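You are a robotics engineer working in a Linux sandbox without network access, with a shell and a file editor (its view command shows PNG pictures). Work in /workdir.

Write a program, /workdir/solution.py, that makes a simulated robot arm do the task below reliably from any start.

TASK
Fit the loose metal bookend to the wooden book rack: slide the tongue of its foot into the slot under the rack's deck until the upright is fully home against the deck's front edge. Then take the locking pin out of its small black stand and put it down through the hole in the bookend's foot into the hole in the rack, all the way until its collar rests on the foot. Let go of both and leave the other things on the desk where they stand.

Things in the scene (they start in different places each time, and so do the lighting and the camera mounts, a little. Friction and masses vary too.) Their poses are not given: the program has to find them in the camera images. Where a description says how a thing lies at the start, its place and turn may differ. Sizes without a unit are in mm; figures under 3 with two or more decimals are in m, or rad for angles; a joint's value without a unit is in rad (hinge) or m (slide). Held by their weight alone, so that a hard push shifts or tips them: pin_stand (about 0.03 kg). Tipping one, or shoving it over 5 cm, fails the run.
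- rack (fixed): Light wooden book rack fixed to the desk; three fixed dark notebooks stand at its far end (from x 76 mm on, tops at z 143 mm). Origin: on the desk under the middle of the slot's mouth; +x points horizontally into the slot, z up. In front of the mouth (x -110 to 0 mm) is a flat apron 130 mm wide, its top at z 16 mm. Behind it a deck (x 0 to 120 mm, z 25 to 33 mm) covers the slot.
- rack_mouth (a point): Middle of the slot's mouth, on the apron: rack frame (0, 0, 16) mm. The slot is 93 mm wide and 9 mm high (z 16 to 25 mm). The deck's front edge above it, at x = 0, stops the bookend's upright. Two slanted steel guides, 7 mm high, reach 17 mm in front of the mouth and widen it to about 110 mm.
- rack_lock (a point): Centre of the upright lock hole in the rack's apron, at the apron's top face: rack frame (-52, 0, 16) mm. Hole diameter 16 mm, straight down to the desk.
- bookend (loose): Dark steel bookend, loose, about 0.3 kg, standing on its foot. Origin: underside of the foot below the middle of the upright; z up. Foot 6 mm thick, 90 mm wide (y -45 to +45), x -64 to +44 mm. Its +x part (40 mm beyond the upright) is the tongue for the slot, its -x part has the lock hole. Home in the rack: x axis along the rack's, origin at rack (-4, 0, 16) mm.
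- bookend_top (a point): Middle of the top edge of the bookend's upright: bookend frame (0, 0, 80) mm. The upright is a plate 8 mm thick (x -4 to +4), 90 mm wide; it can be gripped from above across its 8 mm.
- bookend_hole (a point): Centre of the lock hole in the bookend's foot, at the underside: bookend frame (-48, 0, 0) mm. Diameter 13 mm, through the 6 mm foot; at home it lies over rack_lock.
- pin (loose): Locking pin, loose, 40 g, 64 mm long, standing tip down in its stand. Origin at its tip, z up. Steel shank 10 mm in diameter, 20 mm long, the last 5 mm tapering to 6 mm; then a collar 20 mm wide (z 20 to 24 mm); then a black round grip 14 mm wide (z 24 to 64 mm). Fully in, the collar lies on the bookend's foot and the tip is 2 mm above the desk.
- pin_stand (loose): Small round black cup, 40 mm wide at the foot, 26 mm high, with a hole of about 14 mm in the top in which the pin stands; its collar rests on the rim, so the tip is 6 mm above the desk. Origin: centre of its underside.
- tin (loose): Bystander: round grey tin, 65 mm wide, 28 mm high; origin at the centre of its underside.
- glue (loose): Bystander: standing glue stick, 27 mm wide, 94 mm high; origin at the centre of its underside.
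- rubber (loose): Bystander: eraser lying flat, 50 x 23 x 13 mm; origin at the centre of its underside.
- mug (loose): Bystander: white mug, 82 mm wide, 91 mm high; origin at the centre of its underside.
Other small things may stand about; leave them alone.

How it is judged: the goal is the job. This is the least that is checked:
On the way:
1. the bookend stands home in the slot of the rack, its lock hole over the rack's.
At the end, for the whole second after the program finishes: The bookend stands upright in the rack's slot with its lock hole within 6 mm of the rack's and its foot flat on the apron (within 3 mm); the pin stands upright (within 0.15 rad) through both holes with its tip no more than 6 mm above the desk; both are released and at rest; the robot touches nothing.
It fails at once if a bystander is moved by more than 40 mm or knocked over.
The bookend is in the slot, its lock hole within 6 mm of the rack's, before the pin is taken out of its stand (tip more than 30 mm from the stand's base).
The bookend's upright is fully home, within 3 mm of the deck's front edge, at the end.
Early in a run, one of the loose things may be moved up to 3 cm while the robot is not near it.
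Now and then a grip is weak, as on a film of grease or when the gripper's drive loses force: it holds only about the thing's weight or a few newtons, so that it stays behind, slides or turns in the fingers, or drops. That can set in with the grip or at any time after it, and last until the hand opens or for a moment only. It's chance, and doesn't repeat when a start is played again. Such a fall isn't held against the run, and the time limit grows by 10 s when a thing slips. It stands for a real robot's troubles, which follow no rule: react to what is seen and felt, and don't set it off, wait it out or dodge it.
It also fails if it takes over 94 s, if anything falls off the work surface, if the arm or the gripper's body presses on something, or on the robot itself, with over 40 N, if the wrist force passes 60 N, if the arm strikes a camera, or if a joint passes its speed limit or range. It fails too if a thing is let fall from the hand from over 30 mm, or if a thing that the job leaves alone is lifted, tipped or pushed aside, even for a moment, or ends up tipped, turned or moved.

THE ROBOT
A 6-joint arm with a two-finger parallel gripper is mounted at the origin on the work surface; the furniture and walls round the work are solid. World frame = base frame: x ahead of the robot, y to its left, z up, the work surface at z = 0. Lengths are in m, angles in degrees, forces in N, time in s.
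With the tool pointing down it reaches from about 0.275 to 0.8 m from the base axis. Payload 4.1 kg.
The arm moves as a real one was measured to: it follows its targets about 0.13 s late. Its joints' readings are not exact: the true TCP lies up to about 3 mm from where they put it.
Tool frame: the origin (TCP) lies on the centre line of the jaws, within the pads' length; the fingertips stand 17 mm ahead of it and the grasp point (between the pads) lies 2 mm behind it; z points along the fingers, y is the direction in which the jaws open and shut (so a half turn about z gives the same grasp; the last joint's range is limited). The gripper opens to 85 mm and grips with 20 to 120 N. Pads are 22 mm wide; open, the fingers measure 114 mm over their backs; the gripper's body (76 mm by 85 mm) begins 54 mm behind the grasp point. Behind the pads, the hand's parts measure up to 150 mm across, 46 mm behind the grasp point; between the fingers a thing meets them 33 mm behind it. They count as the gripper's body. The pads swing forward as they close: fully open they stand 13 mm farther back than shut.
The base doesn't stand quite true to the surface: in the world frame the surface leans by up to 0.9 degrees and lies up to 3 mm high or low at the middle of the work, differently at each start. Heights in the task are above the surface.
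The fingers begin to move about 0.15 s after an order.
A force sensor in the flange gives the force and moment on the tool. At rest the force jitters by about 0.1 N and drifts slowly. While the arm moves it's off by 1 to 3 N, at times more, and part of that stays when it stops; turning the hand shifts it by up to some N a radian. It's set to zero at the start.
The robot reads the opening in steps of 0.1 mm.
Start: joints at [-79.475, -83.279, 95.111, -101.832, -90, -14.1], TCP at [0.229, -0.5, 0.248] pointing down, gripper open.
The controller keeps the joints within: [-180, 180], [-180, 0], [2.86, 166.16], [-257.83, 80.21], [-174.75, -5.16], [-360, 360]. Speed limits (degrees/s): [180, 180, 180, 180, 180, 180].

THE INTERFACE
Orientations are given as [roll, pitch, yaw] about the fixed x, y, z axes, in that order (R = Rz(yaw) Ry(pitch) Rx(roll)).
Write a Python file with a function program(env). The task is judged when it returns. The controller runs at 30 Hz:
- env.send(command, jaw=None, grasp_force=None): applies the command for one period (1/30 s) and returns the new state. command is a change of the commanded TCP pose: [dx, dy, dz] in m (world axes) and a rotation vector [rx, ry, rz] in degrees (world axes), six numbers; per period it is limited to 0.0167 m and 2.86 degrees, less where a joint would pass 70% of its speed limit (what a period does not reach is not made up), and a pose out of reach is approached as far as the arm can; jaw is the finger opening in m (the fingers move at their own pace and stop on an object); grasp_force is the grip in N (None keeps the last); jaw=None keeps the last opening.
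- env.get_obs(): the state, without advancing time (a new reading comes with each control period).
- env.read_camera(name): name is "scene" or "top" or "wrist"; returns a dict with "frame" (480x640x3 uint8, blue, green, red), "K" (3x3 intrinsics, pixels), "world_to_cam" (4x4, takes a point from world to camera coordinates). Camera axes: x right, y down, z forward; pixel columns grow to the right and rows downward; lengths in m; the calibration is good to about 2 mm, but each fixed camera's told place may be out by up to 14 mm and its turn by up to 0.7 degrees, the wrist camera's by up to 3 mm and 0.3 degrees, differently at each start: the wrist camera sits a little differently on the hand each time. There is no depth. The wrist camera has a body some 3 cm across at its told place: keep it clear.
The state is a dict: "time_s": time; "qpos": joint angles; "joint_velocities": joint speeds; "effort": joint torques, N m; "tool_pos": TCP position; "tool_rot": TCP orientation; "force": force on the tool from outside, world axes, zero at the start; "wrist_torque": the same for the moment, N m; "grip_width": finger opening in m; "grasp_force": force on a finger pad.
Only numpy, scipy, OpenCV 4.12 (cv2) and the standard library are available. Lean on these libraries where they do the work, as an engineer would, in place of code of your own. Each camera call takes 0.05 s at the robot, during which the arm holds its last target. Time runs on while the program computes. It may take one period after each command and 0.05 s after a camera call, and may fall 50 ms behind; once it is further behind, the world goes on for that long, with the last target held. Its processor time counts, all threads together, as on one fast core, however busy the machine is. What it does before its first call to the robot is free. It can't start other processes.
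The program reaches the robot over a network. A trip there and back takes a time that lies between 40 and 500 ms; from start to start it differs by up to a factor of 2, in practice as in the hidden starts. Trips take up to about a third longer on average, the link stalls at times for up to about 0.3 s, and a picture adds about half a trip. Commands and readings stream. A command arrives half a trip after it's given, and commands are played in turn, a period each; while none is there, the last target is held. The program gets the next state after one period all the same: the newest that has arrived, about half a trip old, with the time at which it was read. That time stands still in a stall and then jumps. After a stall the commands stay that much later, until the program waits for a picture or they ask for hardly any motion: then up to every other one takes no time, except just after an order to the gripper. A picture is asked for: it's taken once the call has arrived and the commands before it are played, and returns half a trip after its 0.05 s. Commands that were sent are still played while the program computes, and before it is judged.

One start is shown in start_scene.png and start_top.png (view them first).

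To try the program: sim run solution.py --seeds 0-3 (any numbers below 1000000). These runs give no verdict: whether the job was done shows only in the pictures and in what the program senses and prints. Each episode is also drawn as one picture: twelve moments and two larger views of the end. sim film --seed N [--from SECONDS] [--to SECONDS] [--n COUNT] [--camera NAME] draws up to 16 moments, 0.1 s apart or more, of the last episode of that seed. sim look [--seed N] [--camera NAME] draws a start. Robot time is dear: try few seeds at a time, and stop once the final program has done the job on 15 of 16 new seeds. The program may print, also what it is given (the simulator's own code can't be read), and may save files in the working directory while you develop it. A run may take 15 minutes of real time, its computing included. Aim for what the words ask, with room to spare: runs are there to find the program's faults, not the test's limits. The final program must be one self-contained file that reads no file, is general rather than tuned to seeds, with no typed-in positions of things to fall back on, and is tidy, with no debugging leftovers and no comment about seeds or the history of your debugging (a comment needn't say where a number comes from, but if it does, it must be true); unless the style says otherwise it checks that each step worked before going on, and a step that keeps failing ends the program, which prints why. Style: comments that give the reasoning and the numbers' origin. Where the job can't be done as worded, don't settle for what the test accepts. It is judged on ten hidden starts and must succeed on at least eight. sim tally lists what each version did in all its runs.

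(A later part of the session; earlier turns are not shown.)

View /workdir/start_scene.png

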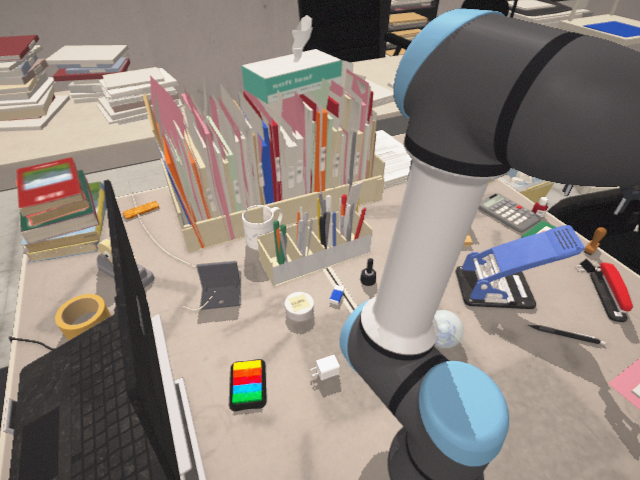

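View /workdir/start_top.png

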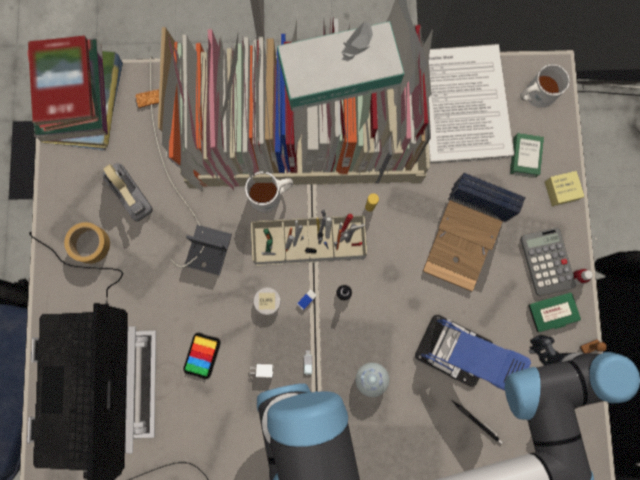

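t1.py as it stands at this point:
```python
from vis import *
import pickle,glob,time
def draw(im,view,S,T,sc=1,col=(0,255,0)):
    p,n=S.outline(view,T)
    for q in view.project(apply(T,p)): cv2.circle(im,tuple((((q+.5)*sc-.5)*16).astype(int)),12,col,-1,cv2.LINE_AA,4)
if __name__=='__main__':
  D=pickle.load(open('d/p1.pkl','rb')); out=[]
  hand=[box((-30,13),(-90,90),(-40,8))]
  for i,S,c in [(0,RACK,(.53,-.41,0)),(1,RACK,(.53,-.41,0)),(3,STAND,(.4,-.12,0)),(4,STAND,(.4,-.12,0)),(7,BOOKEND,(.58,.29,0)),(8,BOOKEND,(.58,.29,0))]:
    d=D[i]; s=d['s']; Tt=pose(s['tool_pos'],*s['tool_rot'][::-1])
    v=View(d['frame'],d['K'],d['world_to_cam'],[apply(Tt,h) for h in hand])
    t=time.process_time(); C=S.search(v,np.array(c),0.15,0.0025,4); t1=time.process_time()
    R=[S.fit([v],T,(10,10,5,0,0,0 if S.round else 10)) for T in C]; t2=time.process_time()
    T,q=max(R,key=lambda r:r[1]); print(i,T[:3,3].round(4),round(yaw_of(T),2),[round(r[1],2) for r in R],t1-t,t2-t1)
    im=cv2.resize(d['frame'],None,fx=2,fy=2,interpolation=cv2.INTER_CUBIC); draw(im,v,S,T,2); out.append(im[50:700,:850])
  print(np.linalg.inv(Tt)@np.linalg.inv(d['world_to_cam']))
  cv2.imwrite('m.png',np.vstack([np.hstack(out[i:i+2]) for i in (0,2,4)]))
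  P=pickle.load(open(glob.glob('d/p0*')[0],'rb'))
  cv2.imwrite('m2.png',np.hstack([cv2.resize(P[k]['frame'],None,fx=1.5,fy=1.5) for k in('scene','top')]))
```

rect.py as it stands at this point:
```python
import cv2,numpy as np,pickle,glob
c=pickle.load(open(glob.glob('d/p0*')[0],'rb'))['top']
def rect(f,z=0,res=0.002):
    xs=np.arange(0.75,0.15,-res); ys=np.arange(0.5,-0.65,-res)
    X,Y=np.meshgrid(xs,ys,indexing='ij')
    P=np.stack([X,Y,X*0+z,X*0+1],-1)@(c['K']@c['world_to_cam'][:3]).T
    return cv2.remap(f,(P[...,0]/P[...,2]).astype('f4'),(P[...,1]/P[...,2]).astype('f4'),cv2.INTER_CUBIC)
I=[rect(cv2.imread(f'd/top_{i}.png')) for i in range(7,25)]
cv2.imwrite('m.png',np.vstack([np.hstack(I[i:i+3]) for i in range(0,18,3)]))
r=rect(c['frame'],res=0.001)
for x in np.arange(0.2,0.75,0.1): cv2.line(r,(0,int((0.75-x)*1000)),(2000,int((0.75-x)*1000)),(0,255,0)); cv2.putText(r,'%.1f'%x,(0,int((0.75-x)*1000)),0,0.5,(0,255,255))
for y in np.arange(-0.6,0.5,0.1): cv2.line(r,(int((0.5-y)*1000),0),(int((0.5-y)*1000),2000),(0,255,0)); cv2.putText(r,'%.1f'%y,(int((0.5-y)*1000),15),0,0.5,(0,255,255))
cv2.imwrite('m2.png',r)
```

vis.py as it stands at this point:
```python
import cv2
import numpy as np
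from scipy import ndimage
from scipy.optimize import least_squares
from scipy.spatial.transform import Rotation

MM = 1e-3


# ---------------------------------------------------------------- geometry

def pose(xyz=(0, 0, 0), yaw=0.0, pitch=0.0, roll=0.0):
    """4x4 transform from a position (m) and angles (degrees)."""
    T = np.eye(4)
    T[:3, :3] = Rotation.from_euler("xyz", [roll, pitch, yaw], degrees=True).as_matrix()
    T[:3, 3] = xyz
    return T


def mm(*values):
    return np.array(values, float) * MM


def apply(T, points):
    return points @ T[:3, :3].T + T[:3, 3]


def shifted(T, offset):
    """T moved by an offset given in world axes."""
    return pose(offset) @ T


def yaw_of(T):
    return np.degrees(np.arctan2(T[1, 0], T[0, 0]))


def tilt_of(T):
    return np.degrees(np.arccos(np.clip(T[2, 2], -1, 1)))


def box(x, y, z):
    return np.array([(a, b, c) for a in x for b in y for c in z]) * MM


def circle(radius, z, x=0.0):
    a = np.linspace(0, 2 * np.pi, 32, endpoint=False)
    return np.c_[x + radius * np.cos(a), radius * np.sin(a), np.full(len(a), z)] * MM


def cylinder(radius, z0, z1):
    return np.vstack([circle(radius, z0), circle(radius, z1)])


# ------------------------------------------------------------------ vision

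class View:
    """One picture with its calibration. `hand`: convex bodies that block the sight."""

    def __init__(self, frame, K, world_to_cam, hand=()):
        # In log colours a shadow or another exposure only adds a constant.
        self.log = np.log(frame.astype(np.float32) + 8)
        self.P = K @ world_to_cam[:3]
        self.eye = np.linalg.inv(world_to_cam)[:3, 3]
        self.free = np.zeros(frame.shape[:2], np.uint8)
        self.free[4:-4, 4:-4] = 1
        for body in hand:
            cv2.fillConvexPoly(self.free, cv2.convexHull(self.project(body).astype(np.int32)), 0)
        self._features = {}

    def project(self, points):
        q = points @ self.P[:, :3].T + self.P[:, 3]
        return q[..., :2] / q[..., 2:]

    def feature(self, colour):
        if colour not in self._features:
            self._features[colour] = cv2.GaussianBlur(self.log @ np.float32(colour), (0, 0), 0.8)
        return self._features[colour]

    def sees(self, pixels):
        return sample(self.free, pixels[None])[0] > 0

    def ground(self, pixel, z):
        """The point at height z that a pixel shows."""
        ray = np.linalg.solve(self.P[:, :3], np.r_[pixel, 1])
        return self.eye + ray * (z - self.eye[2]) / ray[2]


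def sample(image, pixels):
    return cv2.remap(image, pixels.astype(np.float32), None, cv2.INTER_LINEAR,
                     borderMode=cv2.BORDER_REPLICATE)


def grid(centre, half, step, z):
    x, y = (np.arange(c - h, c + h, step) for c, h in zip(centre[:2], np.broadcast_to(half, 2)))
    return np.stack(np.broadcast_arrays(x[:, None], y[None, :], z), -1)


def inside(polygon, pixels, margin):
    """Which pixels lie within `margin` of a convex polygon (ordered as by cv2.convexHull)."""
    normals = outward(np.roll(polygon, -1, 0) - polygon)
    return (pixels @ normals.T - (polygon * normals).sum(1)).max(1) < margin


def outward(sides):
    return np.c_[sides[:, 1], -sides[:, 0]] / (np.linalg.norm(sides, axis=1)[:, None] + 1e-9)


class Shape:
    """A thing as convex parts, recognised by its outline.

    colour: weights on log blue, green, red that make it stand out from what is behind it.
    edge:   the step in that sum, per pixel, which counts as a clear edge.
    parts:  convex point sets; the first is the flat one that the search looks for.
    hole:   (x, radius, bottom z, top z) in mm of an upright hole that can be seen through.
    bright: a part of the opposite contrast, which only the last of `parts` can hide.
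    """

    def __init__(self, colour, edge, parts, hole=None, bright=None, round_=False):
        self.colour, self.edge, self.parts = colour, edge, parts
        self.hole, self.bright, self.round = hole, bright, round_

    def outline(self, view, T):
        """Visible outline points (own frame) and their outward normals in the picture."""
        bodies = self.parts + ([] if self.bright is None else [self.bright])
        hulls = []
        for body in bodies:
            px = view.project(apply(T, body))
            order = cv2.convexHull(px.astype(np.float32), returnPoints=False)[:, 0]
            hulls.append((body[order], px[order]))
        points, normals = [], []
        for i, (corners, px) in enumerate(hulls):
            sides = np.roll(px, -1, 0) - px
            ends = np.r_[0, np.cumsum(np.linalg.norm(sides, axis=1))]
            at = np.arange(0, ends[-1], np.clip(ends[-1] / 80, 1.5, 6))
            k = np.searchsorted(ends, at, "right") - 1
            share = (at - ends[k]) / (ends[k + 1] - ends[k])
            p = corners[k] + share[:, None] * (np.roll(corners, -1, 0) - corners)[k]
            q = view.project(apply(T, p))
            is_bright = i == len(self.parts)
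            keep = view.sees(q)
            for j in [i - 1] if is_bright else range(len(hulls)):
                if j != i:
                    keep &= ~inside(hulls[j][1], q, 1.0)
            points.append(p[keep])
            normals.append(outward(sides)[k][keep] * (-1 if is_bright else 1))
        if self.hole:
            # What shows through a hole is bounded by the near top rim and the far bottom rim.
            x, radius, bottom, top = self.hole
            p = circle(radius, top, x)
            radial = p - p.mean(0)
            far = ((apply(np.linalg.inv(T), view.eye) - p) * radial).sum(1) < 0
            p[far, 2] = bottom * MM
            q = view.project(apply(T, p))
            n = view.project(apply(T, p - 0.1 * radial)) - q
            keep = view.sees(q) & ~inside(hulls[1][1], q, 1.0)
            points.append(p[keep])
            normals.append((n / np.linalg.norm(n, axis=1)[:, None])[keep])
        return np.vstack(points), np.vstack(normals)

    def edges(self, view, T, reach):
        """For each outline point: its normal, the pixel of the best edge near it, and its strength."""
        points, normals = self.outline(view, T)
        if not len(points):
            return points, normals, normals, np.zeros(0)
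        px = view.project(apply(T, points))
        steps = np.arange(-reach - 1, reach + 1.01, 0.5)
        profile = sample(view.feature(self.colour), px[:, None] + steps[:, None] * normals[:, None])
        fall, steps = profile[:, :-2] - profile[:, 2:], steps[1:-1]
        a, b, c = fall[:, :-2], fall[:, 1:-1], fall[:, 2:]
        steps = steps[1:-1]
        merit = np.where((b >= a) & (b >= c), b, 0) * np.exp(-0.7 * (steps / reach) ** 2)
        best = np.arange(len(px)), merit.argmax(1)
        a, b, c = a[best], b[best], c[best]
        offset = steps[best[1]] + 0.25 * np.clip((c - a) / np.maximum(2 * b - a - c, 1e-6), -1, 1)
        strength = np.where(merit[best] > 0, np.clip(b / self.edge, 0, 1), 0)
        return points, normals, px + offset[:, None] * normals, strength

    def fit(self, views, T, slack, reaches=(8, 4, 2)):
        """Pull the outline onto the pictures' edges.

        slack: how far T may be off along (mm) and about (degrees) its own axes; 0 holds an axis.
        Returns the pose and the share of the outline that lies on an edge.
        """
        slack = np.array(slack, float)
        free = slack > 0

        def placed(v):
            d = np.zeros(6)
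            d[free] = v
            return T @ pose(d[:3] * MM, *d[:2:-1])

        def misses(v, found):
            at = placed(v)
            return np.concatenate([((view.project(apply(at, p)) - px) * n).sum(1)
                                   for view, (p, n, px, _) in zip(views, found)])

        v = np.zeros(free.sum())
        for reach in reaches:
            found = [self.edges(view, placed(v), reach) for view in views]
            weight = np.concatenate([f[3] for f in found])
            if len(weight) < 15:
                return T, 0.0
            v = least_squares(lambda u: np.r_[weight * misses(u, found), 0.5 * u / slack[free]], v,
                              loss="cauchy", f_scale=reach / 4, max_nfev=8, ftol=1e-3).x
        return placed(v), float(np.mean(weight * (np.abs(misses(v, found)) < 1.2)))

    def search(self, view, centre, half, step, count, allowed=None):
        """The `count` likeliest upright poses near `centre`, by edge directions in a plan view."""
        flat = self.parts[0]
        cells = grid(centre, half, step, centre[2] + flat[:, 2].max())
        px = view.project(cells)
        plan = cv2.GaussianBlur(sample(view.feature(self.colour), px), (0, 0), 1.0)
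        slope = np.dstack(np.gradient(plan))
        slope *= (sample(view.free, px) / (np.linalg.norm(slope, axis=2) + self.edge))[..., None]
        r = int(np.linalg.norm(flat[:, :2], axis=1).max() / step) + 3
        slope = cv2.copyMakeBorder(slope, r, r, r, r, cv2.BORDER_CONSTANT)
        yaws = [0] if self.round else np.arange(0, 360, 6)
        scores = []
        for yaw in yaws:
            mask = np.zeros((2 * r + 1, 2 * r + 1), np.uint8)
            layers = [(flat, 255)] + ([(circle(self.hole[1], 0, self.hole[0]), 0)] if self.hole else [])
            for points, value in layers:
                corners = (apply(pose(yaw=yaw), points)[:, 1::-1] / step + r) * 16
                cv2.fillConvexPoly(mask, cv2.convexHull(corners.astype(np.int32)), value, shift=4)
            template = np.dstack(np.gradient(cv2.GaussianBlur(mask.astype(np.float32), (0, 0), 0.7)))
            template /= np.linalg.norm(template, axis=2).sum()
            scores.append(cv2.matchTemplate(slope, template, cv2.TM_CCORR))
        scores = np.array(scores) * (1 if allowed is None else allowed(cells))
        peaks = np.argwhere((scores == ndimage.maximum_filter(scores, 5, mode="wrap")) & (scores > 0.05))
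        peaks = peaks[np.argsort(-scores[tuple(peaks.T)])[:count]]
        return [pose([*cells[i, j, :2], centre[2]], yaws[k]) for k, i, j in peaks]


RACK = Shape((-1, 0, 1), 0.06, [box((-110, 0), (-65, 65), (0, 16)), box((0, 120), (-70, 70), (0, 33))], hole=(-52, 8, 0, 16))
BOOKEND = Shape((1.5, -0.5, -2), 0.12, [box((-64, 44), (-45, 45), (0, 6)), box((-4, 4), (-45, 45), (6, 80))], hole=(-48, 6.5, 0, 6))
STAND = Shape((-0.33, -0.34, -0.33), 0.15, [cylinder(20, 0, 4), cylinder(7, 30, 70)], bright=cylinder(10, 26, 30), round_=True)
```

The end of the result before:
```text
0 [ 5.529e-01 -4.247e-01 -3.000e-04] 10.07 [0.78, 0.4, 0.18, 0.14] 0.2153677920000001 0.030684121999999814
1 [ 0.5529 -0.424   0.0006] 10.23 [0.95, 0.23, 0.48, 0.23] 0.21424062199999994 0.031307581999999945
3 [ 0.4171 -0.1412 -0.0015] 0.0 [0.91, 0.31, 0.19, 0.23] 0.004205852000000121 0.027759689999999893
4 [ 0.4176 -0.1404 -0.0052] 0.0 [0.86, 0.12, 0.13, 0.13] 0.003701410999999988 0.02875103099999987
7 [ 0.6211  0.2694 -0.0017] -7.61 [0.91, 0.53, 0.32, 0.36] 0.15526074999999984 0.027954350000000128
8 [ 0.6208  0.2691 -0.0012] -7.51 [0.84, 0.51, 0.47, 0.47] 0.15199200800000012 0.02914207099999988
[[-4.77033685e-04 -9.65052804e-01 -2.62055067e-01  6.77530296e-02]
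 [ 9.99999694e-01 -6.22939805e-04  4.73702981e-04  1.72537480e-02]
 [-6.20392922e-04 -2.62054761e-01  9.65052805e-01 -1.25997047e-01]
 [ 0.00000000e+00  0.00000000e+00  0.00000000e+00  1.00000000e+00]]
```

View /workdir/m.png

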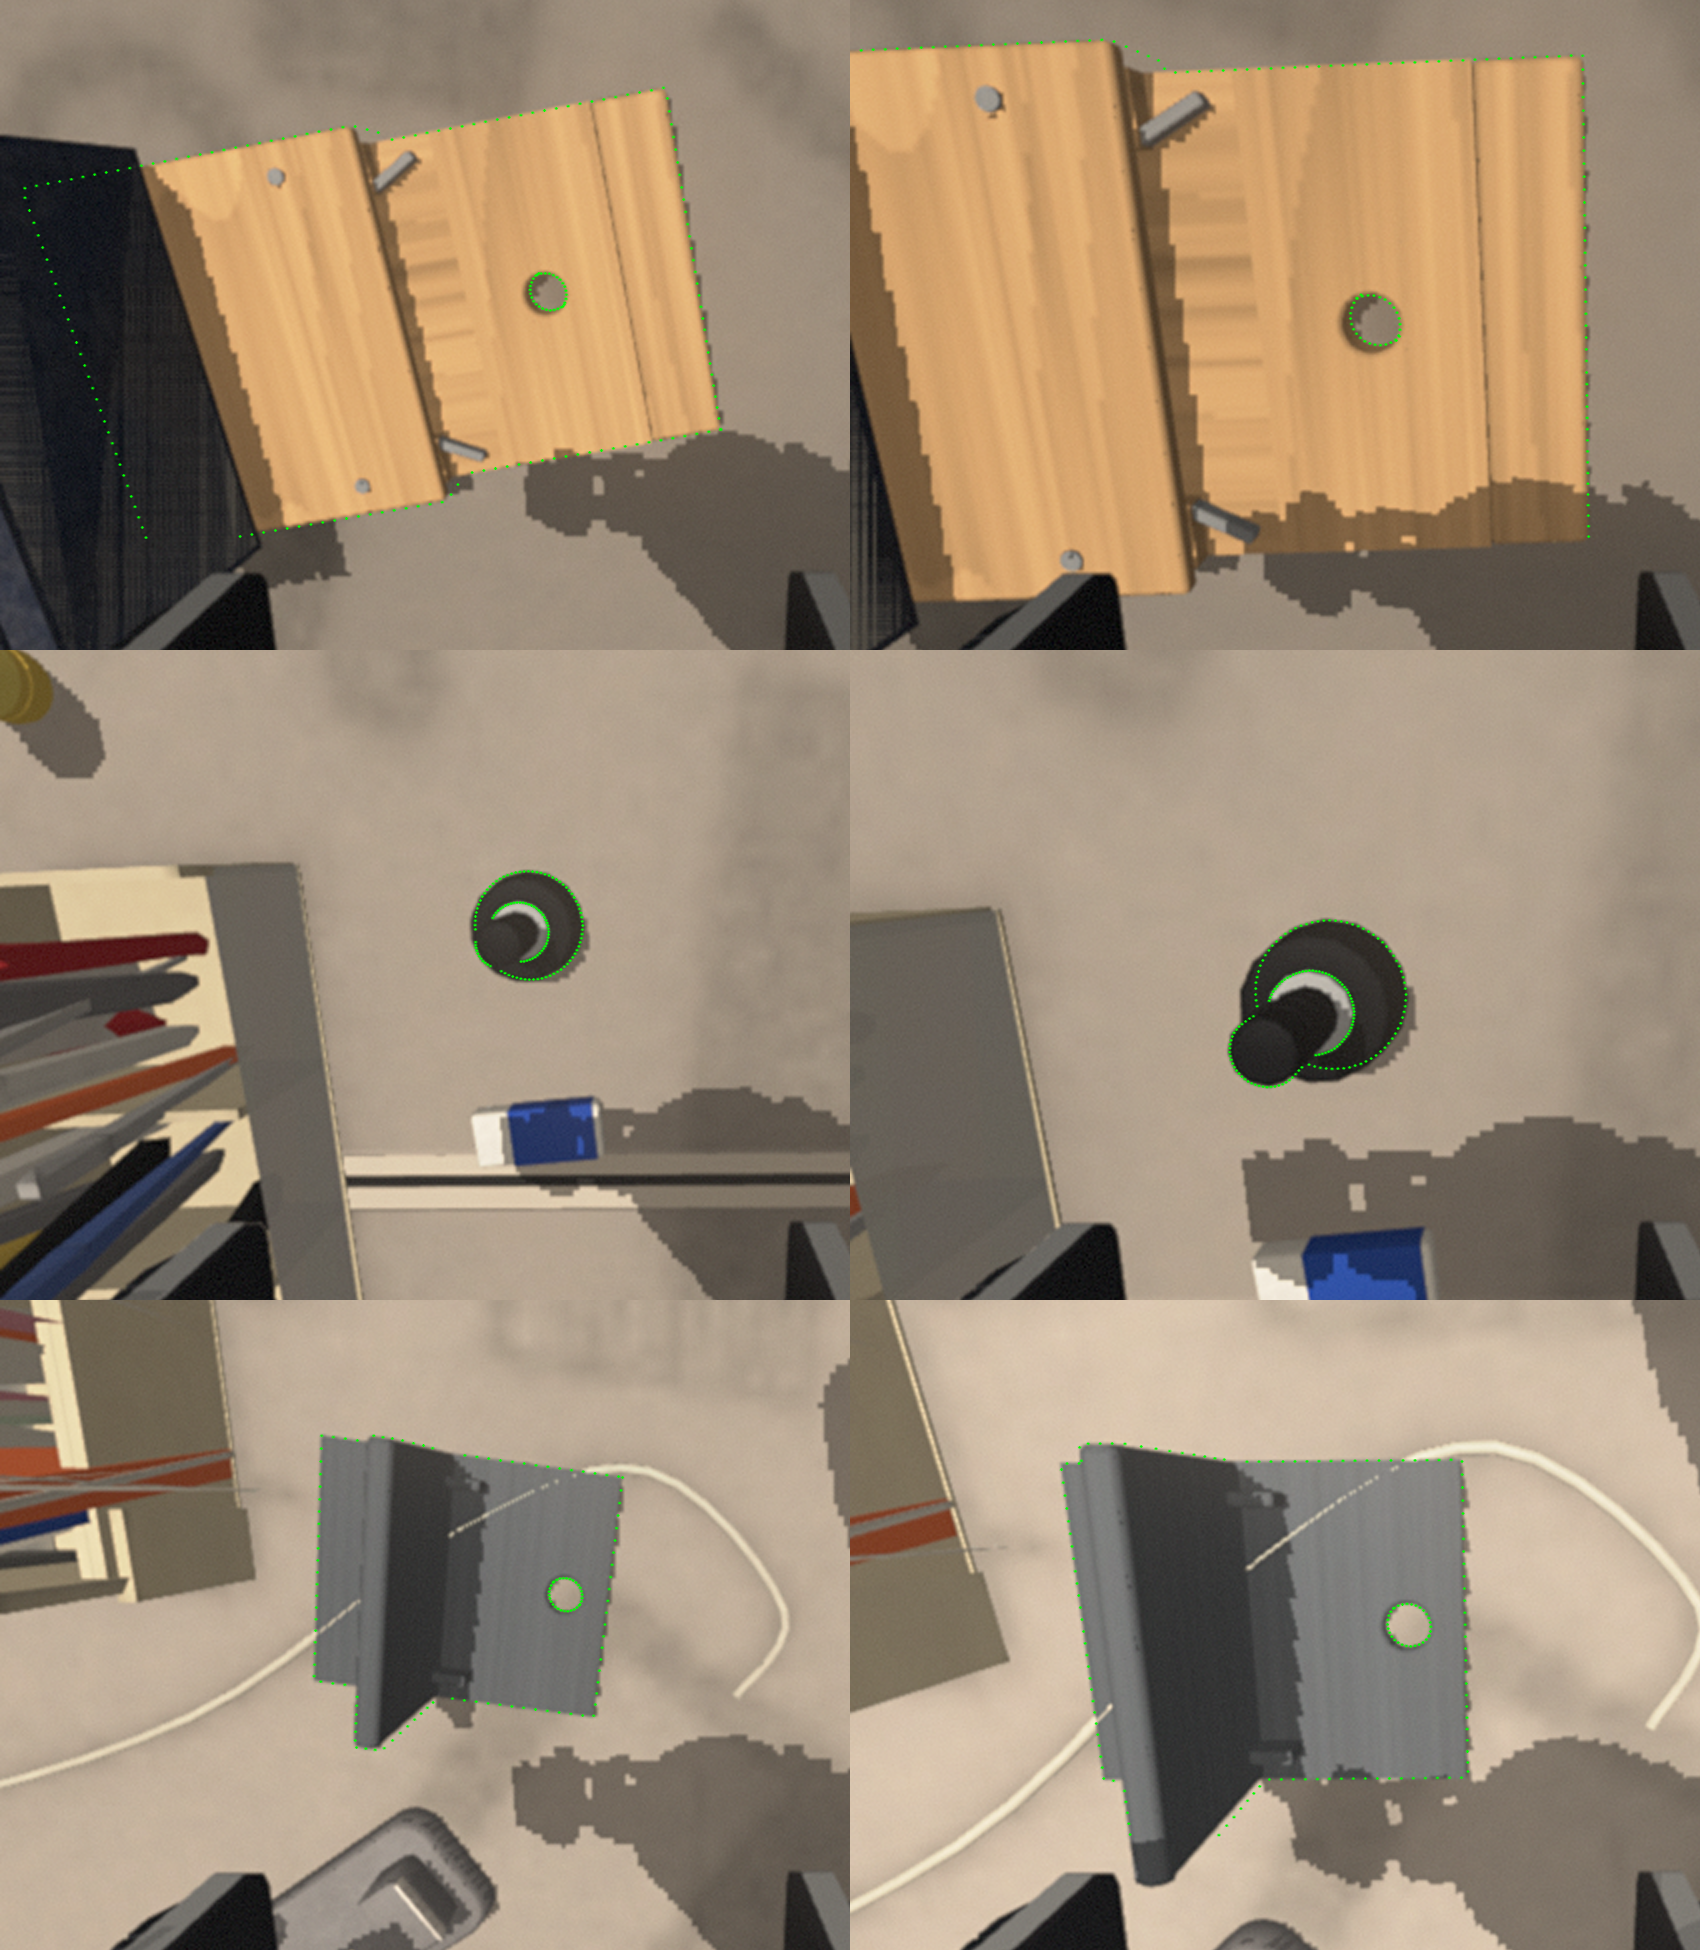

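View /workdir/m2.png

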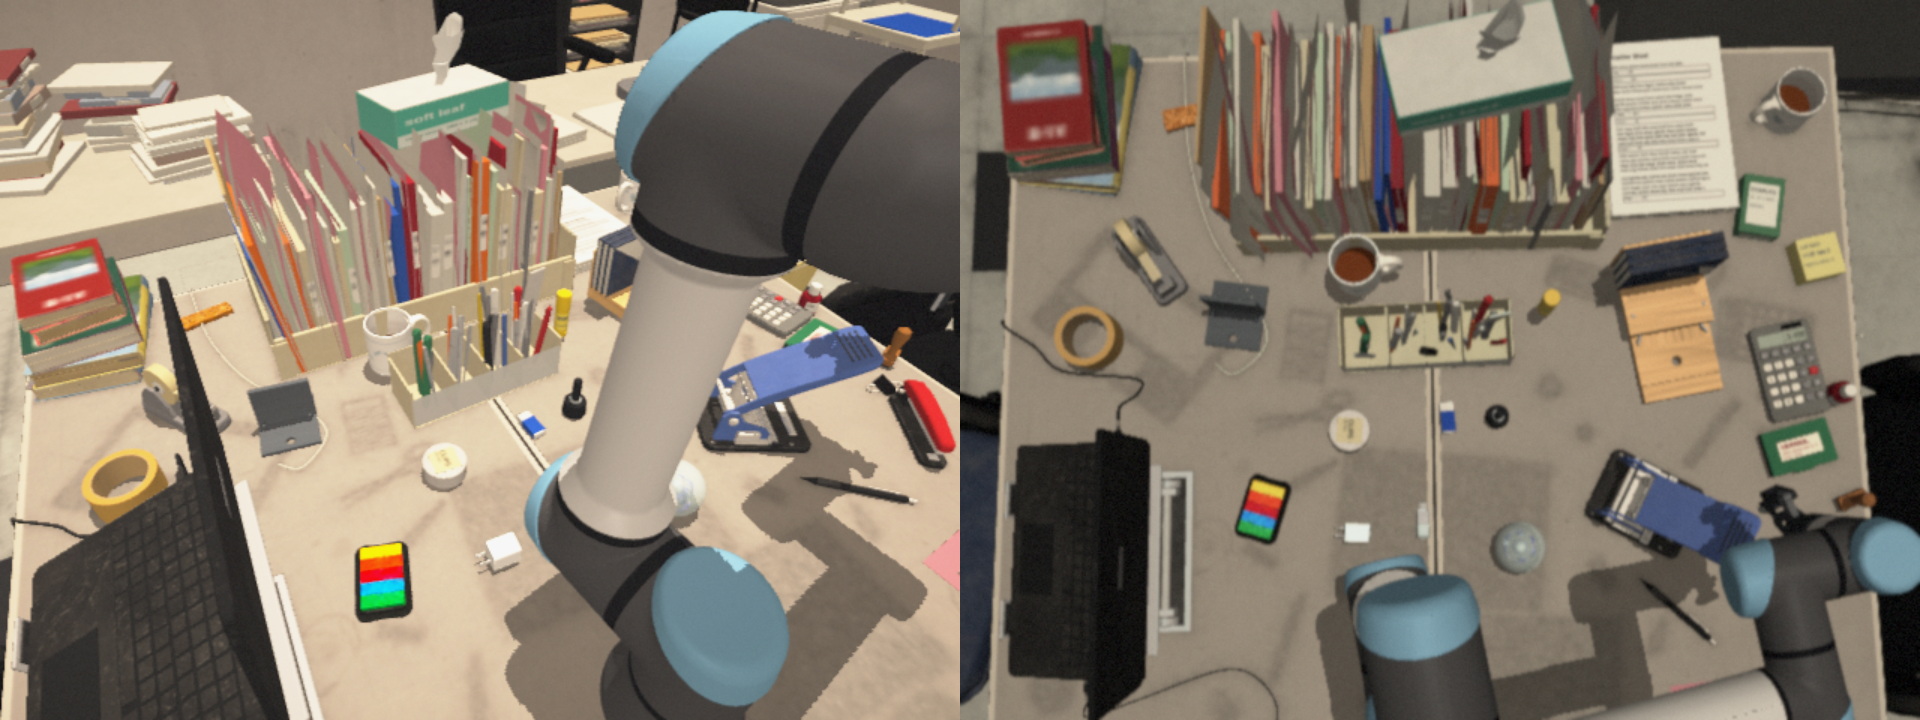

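```bash
cd /workdir; sed -i 's/box((0, 120), (-70, 70), (0, 33))/box((0, 76), (-70, 70), (25, 33))/; s/\[cylinder(20, 0, 4), /[np.vstack([cylinder(20, 0, 4), circle(16, 26)]), /' vis.py
cat > t2.py <<'E'
from t1 import *
P=pickle.load(open(glob.glob('d/p0*')[0],'rb'))
M=lambda k:P[k]['K']@P[k]['world_to_cam'][:3]
for n,a,b in [('laptop',(163,279),(1100,429)),('redpen',(518,287),(1490,297)),('punch',(866,328),(1758,518)),('org',(405,395),(1344,368)),('green',(418,330),(1362,322))]:
    X=cv2.triangulatePoints(M('scene'),M('top'),np.array(a)/1.5,(np.array(b)-[960,0])/1.5)[:,0]; print(n,X[:3]/X[3])
c=P['top']; out=[];out2=[]
def reach(cells):
    r=np.linalg.norm(cells[...,:2],axis=-1); return (r>0.275)&(r<0.8)
for i in range(0,37):
    f=cv2.imread(f'd/top_{i}.png' if i else 'start_top.png'); v=View(f,c['K'],c['world_to_cam']); im=f.copy(); msg=''
    t=time.process_time()
    for S in (RACK,BOOKEND,STAND):
        C=S.search(v,np.array([.5,0,0]),(.3,.65),0.004,8,reach)
        R=sorted([S.fit([v],T,(10,10,0,0,0,0 if S.round else 10),(3,2)) for T in C],key=lambda r:-r[1])
        T=R[0][0]; draw(im,v,S,T)
        msg+=' | %s %4.0f %.2f %.2f'%(T[:2,3].round(2),yaw_of(T),R[0][1],max([q for U,q in R if np.linalg.norm(U[:3,3]-T[:3,3])>.06]+[0]))
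    print(i,msg,round(time.process_time()-t,2)); out.append(im[130:380,60:600])
    plan=cv2.GaussianBlur(sample(v.log,v.project(grid((.45,0),(.35,.65),.0025,0))),(0,0),1.2)[::2,::2]
    d=plan-np.median(plan[20:90,50:210].reshape(-1,3),0); L=d.mean(2); ch=np.linalg.norm(d-L[...,None],axis=2)
    m=(ch>0.07)|(L>0.25)|(L<-0.85)
    out2.append(cv2.resize((m*255).astype('u1')[::-1,::-1],None,fx=1.5,fy=1.5))
cv2.imwrite('m.png',np.vstack([np.hstack(out[i:i+4]) for i in range(0,36,4)]))
cv2.imwrite('m2.png',np.vstack([np.hstack(out2[i:i+4]) for i in range(0,36,4)]))
E
python3 t2.py
```

View /workdir/m.png

View /workdir/m2.png

```text
laptop [0.36869061 0.35335373 0.44116488]
redpen [ 0.56832491 -0.11033311  0.15299163]
punch [ 0.23920364 -0.47704391  0.18106471]
org [0.47549349 0.11418532 0.09457448]
green [0.53309925 0.07708445 0.16028768]
0  | [ 0.49 -0.38]  -22 0.83 0.44 | [0.49 0.23]  -17 0.88 0.60 | [ 0.37 -0.09]    0 0.80 0.36 0.94
1  | [ 0.54 -0.41]   10 0.98 0.48 | [0.59 0.3 ]   -8 0.97 0.49 | [ 0.4  -0.12]    0 1.00 0.55 0.93
2  | [ 0.57 -0.4 ]  -21 0.96 0.49 | [0.59 0.2 ]  -20 0.87 0.50 | [ 0.49 -0.24]    0 0.82 0.46 0.93
3  | [ 0.46 -0.45]   -4 1.00 0.54 | [0.5  0.23]  -21 0.96 0.46 | [ 0.43 -0.32]    0 0.91 0.49 0.93
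4  | [ 0.49 -0.28]  -22 0.98 0.52 | [0.51 0.22]  -21 0.99 0.46 | [ 0.35 -0.13]    0 0.78 0.59 0.91
5  | [ 0.47 -0.4 ]  -14 0.94 0.51 | [0.53 0.23]  -47 0.87 0.41 | [ 0.36 -0.15]    0 0.90 0.47 0.93
6  | [ 0.49 -0.38]  -13 0.95 0.54 | [0.56 0.22]  -14 0.90 0.60 | [ 0.38 -0.13]    0 0.99 0.42 0.94
7  | [ 0.53 -0.4 ]  -17 1.00 0.47 | [0.44 0.43]   29 0.94 0.64 | [ 0.45 -0.22]    0 0.95 0.64 0.95
8  | [ 0.49 -0.37]    4 0.91 0.49 | [0.57 0.29]  -18 0.89 0.51 | [ 0.43 -0.22]    0 1.00 0.46 0.94
9  | [ 0.45 -0.43]    2 0.92 0.51 | [0.48 0.36]   31 0.74 0.47 | [ 0.4  -0.29]    0 0.94 0.45 0.94
10  | [ 0.54 -0.36]  -18 0.78 0.50 | [0.42 0.22]   14 0.90 0.62 | [ 0.42 -0.23]    0 0.99 0.45 0.96
11  | [ 0.5  -0.44]  -25 0.99 0.46 | [0.35 0.24]  -29 0.97 0.46 | [ 0.38 -0.09]    0 0.96 0.47 0.94
12  | [ 0.49 -0.3 ]  -20 0.84 0.45 | [0.42 0.3 ]  -22 0.88 0.61 | [ 0.39 -0.09]    0 0.88 0.43 0.9
13  | [ 0.58 -0.39]  -16 1.00 0.47 | [0.54 0.26]  -50 0.97 0.52 | [ 0.41 -0.19]    0 0.95 0.45 0.92
14  | [ 0.49 -0.4 ]    8 0.98 0.49 | [0.41 0.37]   31 0.94 0.49 | [ 0.36 -0.22]    0 0.99 0.44 0.9
15  | [ 0.46 -0.4 ]  -24 1.00 0.49 | [0.47 0.25]  -12 0.98 0.42 | [ 0.37 -0.22]    0 0.97 0.41 0.9
16  | [ 0.46 -0.4 ]  -13 0.94 0.47 | [0.55 0.21]    1 0.76 0.47 | [ 0.49 -0.22]    0 0.96 0.50 0.9
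17  | [ 0.51 -0.44]  -12 0.99 0.46 | [0.44 0.31]   11 0.98 0.45 | [ 0.49 -0.25]    0 0.97 0.53 0.9
18  | [ 0.56 -0.38]  -21 0.78 0.46 | [0.47 0.23]   -7 0.84 0.45 | [ 0.42 -0.21]    0 0.77 0.45 0.98
19  | [ 0.57 -0.37]  -22 0.91 0.44 | [0.47 0.21]    6 0.82 0.51 | [ 0.38 -0.15]    0 0.98 0.51 0.95
20  | [ 0.48 -0.36]   -6 0.90 0.49 | [0.44 0.28]   22 0.89 0.60 | [ 0.37 -0.22]    0 0.94 0.46 0.94
21  | [ 0.47 -0.27]  -25 0.93 0.47 | [0.44 0.25]  -24 0.89 0.60 | [ 0.37 -0.09]    0 0.96 0.53 0.92
22  | [ 0.52 -0.41]   -3 0.87 0.45 | [0.39 0.23]   17 0.85 0.58 | [ 0.39 -0.14]    0 0.93 0.54 0.92
23  | [ 0.5 -0.3]  -24 0.94 0.44 | [0.57 0.25]  -26 0.93 0.58 | [ 0.35 -0.22]    0 0.98 0.51 0.92
24  | [ 0.48 -0.45]   -8 0.97 0.58 | [0.45 0.21]  -40 0.99 0.51 | [ 0.48 -0.26]    0 0.99 0.49 0.94
25  | [ 0.44 -0.42]  -15 0.86 0.48 | [0.42 0.29]    3 0.96 0.52 | [ 0.47 -0.31]    0 0.98 0.45 0.92
26  | [ 0.46 -0.39]    0 0.99 0.48 | [0.45 0.32]  -16 0.93 0.49 | [ 0.37 -0.12]    0 0.99 0.43 0.92
27  | [ 0.54 -0.38]  -13 0.65 0.43 | [0.56 0.31]  -21 0.84 0.57 | [ 0.39 -0.14]    0 0.85 0.48 0.94
28  | [ 0.47 -0.34]  -24 0.99 0.47 | [0.58 0.27]   12 0.91 0.65 | [ 0.45 -0.18]    0 1.00 0.50 0.93
29  | [ 0.44 -0.43]  -17 0.97 0.51 | [0.52 0.26]   -5 0.85 0.52 | [ 0.41 -0.2 ]    0 0.90 0.49 0.95
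30  | [ 0.49 -0.38]  -22 0.79 0.43 | [0.47 0.34]   19 0.81 0.62 | [ 0.53 -0.24]    0 0.99 0.63 0.95
31  | [ 0.48 -0.43]  -10 0.88 0.43 | [0.43 0.38]    4 0.96 0.65 | [ 0.44 -0.31]    0 0.90 0.51 0.95
32  | [ 0.5  -0.27]  -15 0.98 0.48 | [0.5  0.28]   14 0.89 0.66 | [ 0.37 -0.11]    0 0.91 0.54 0.95
33  | [ 0.47 -0.31]  -17 0.99 0.50 | [0.39 0.21]  -11 0.96 0.46 | [ 0.34 -0.19]    0 0.80 0.44 0.92
34  | [ 0.54 -0.42]   -1 0.99 0.51 | [0.43 0.3 ]   43 0.98 0.43 | [ 0.38 -0.2 ]    0 0.99 0.45 0.92
35  | [ 0.48 -0.35]    8 0.90 0.47 | [0.44 0.2 ]   15 0.98 0.44 | [ 0.32 -0.25]    0 0.97 0.47 0.92
36  | [ 0.49 -0.45]  -11 0.99 0.50 | [0.43 0.25]   10 0.91 0.46 | [ 0.31 -0.24]    0 0.98 0.42 0.93
```

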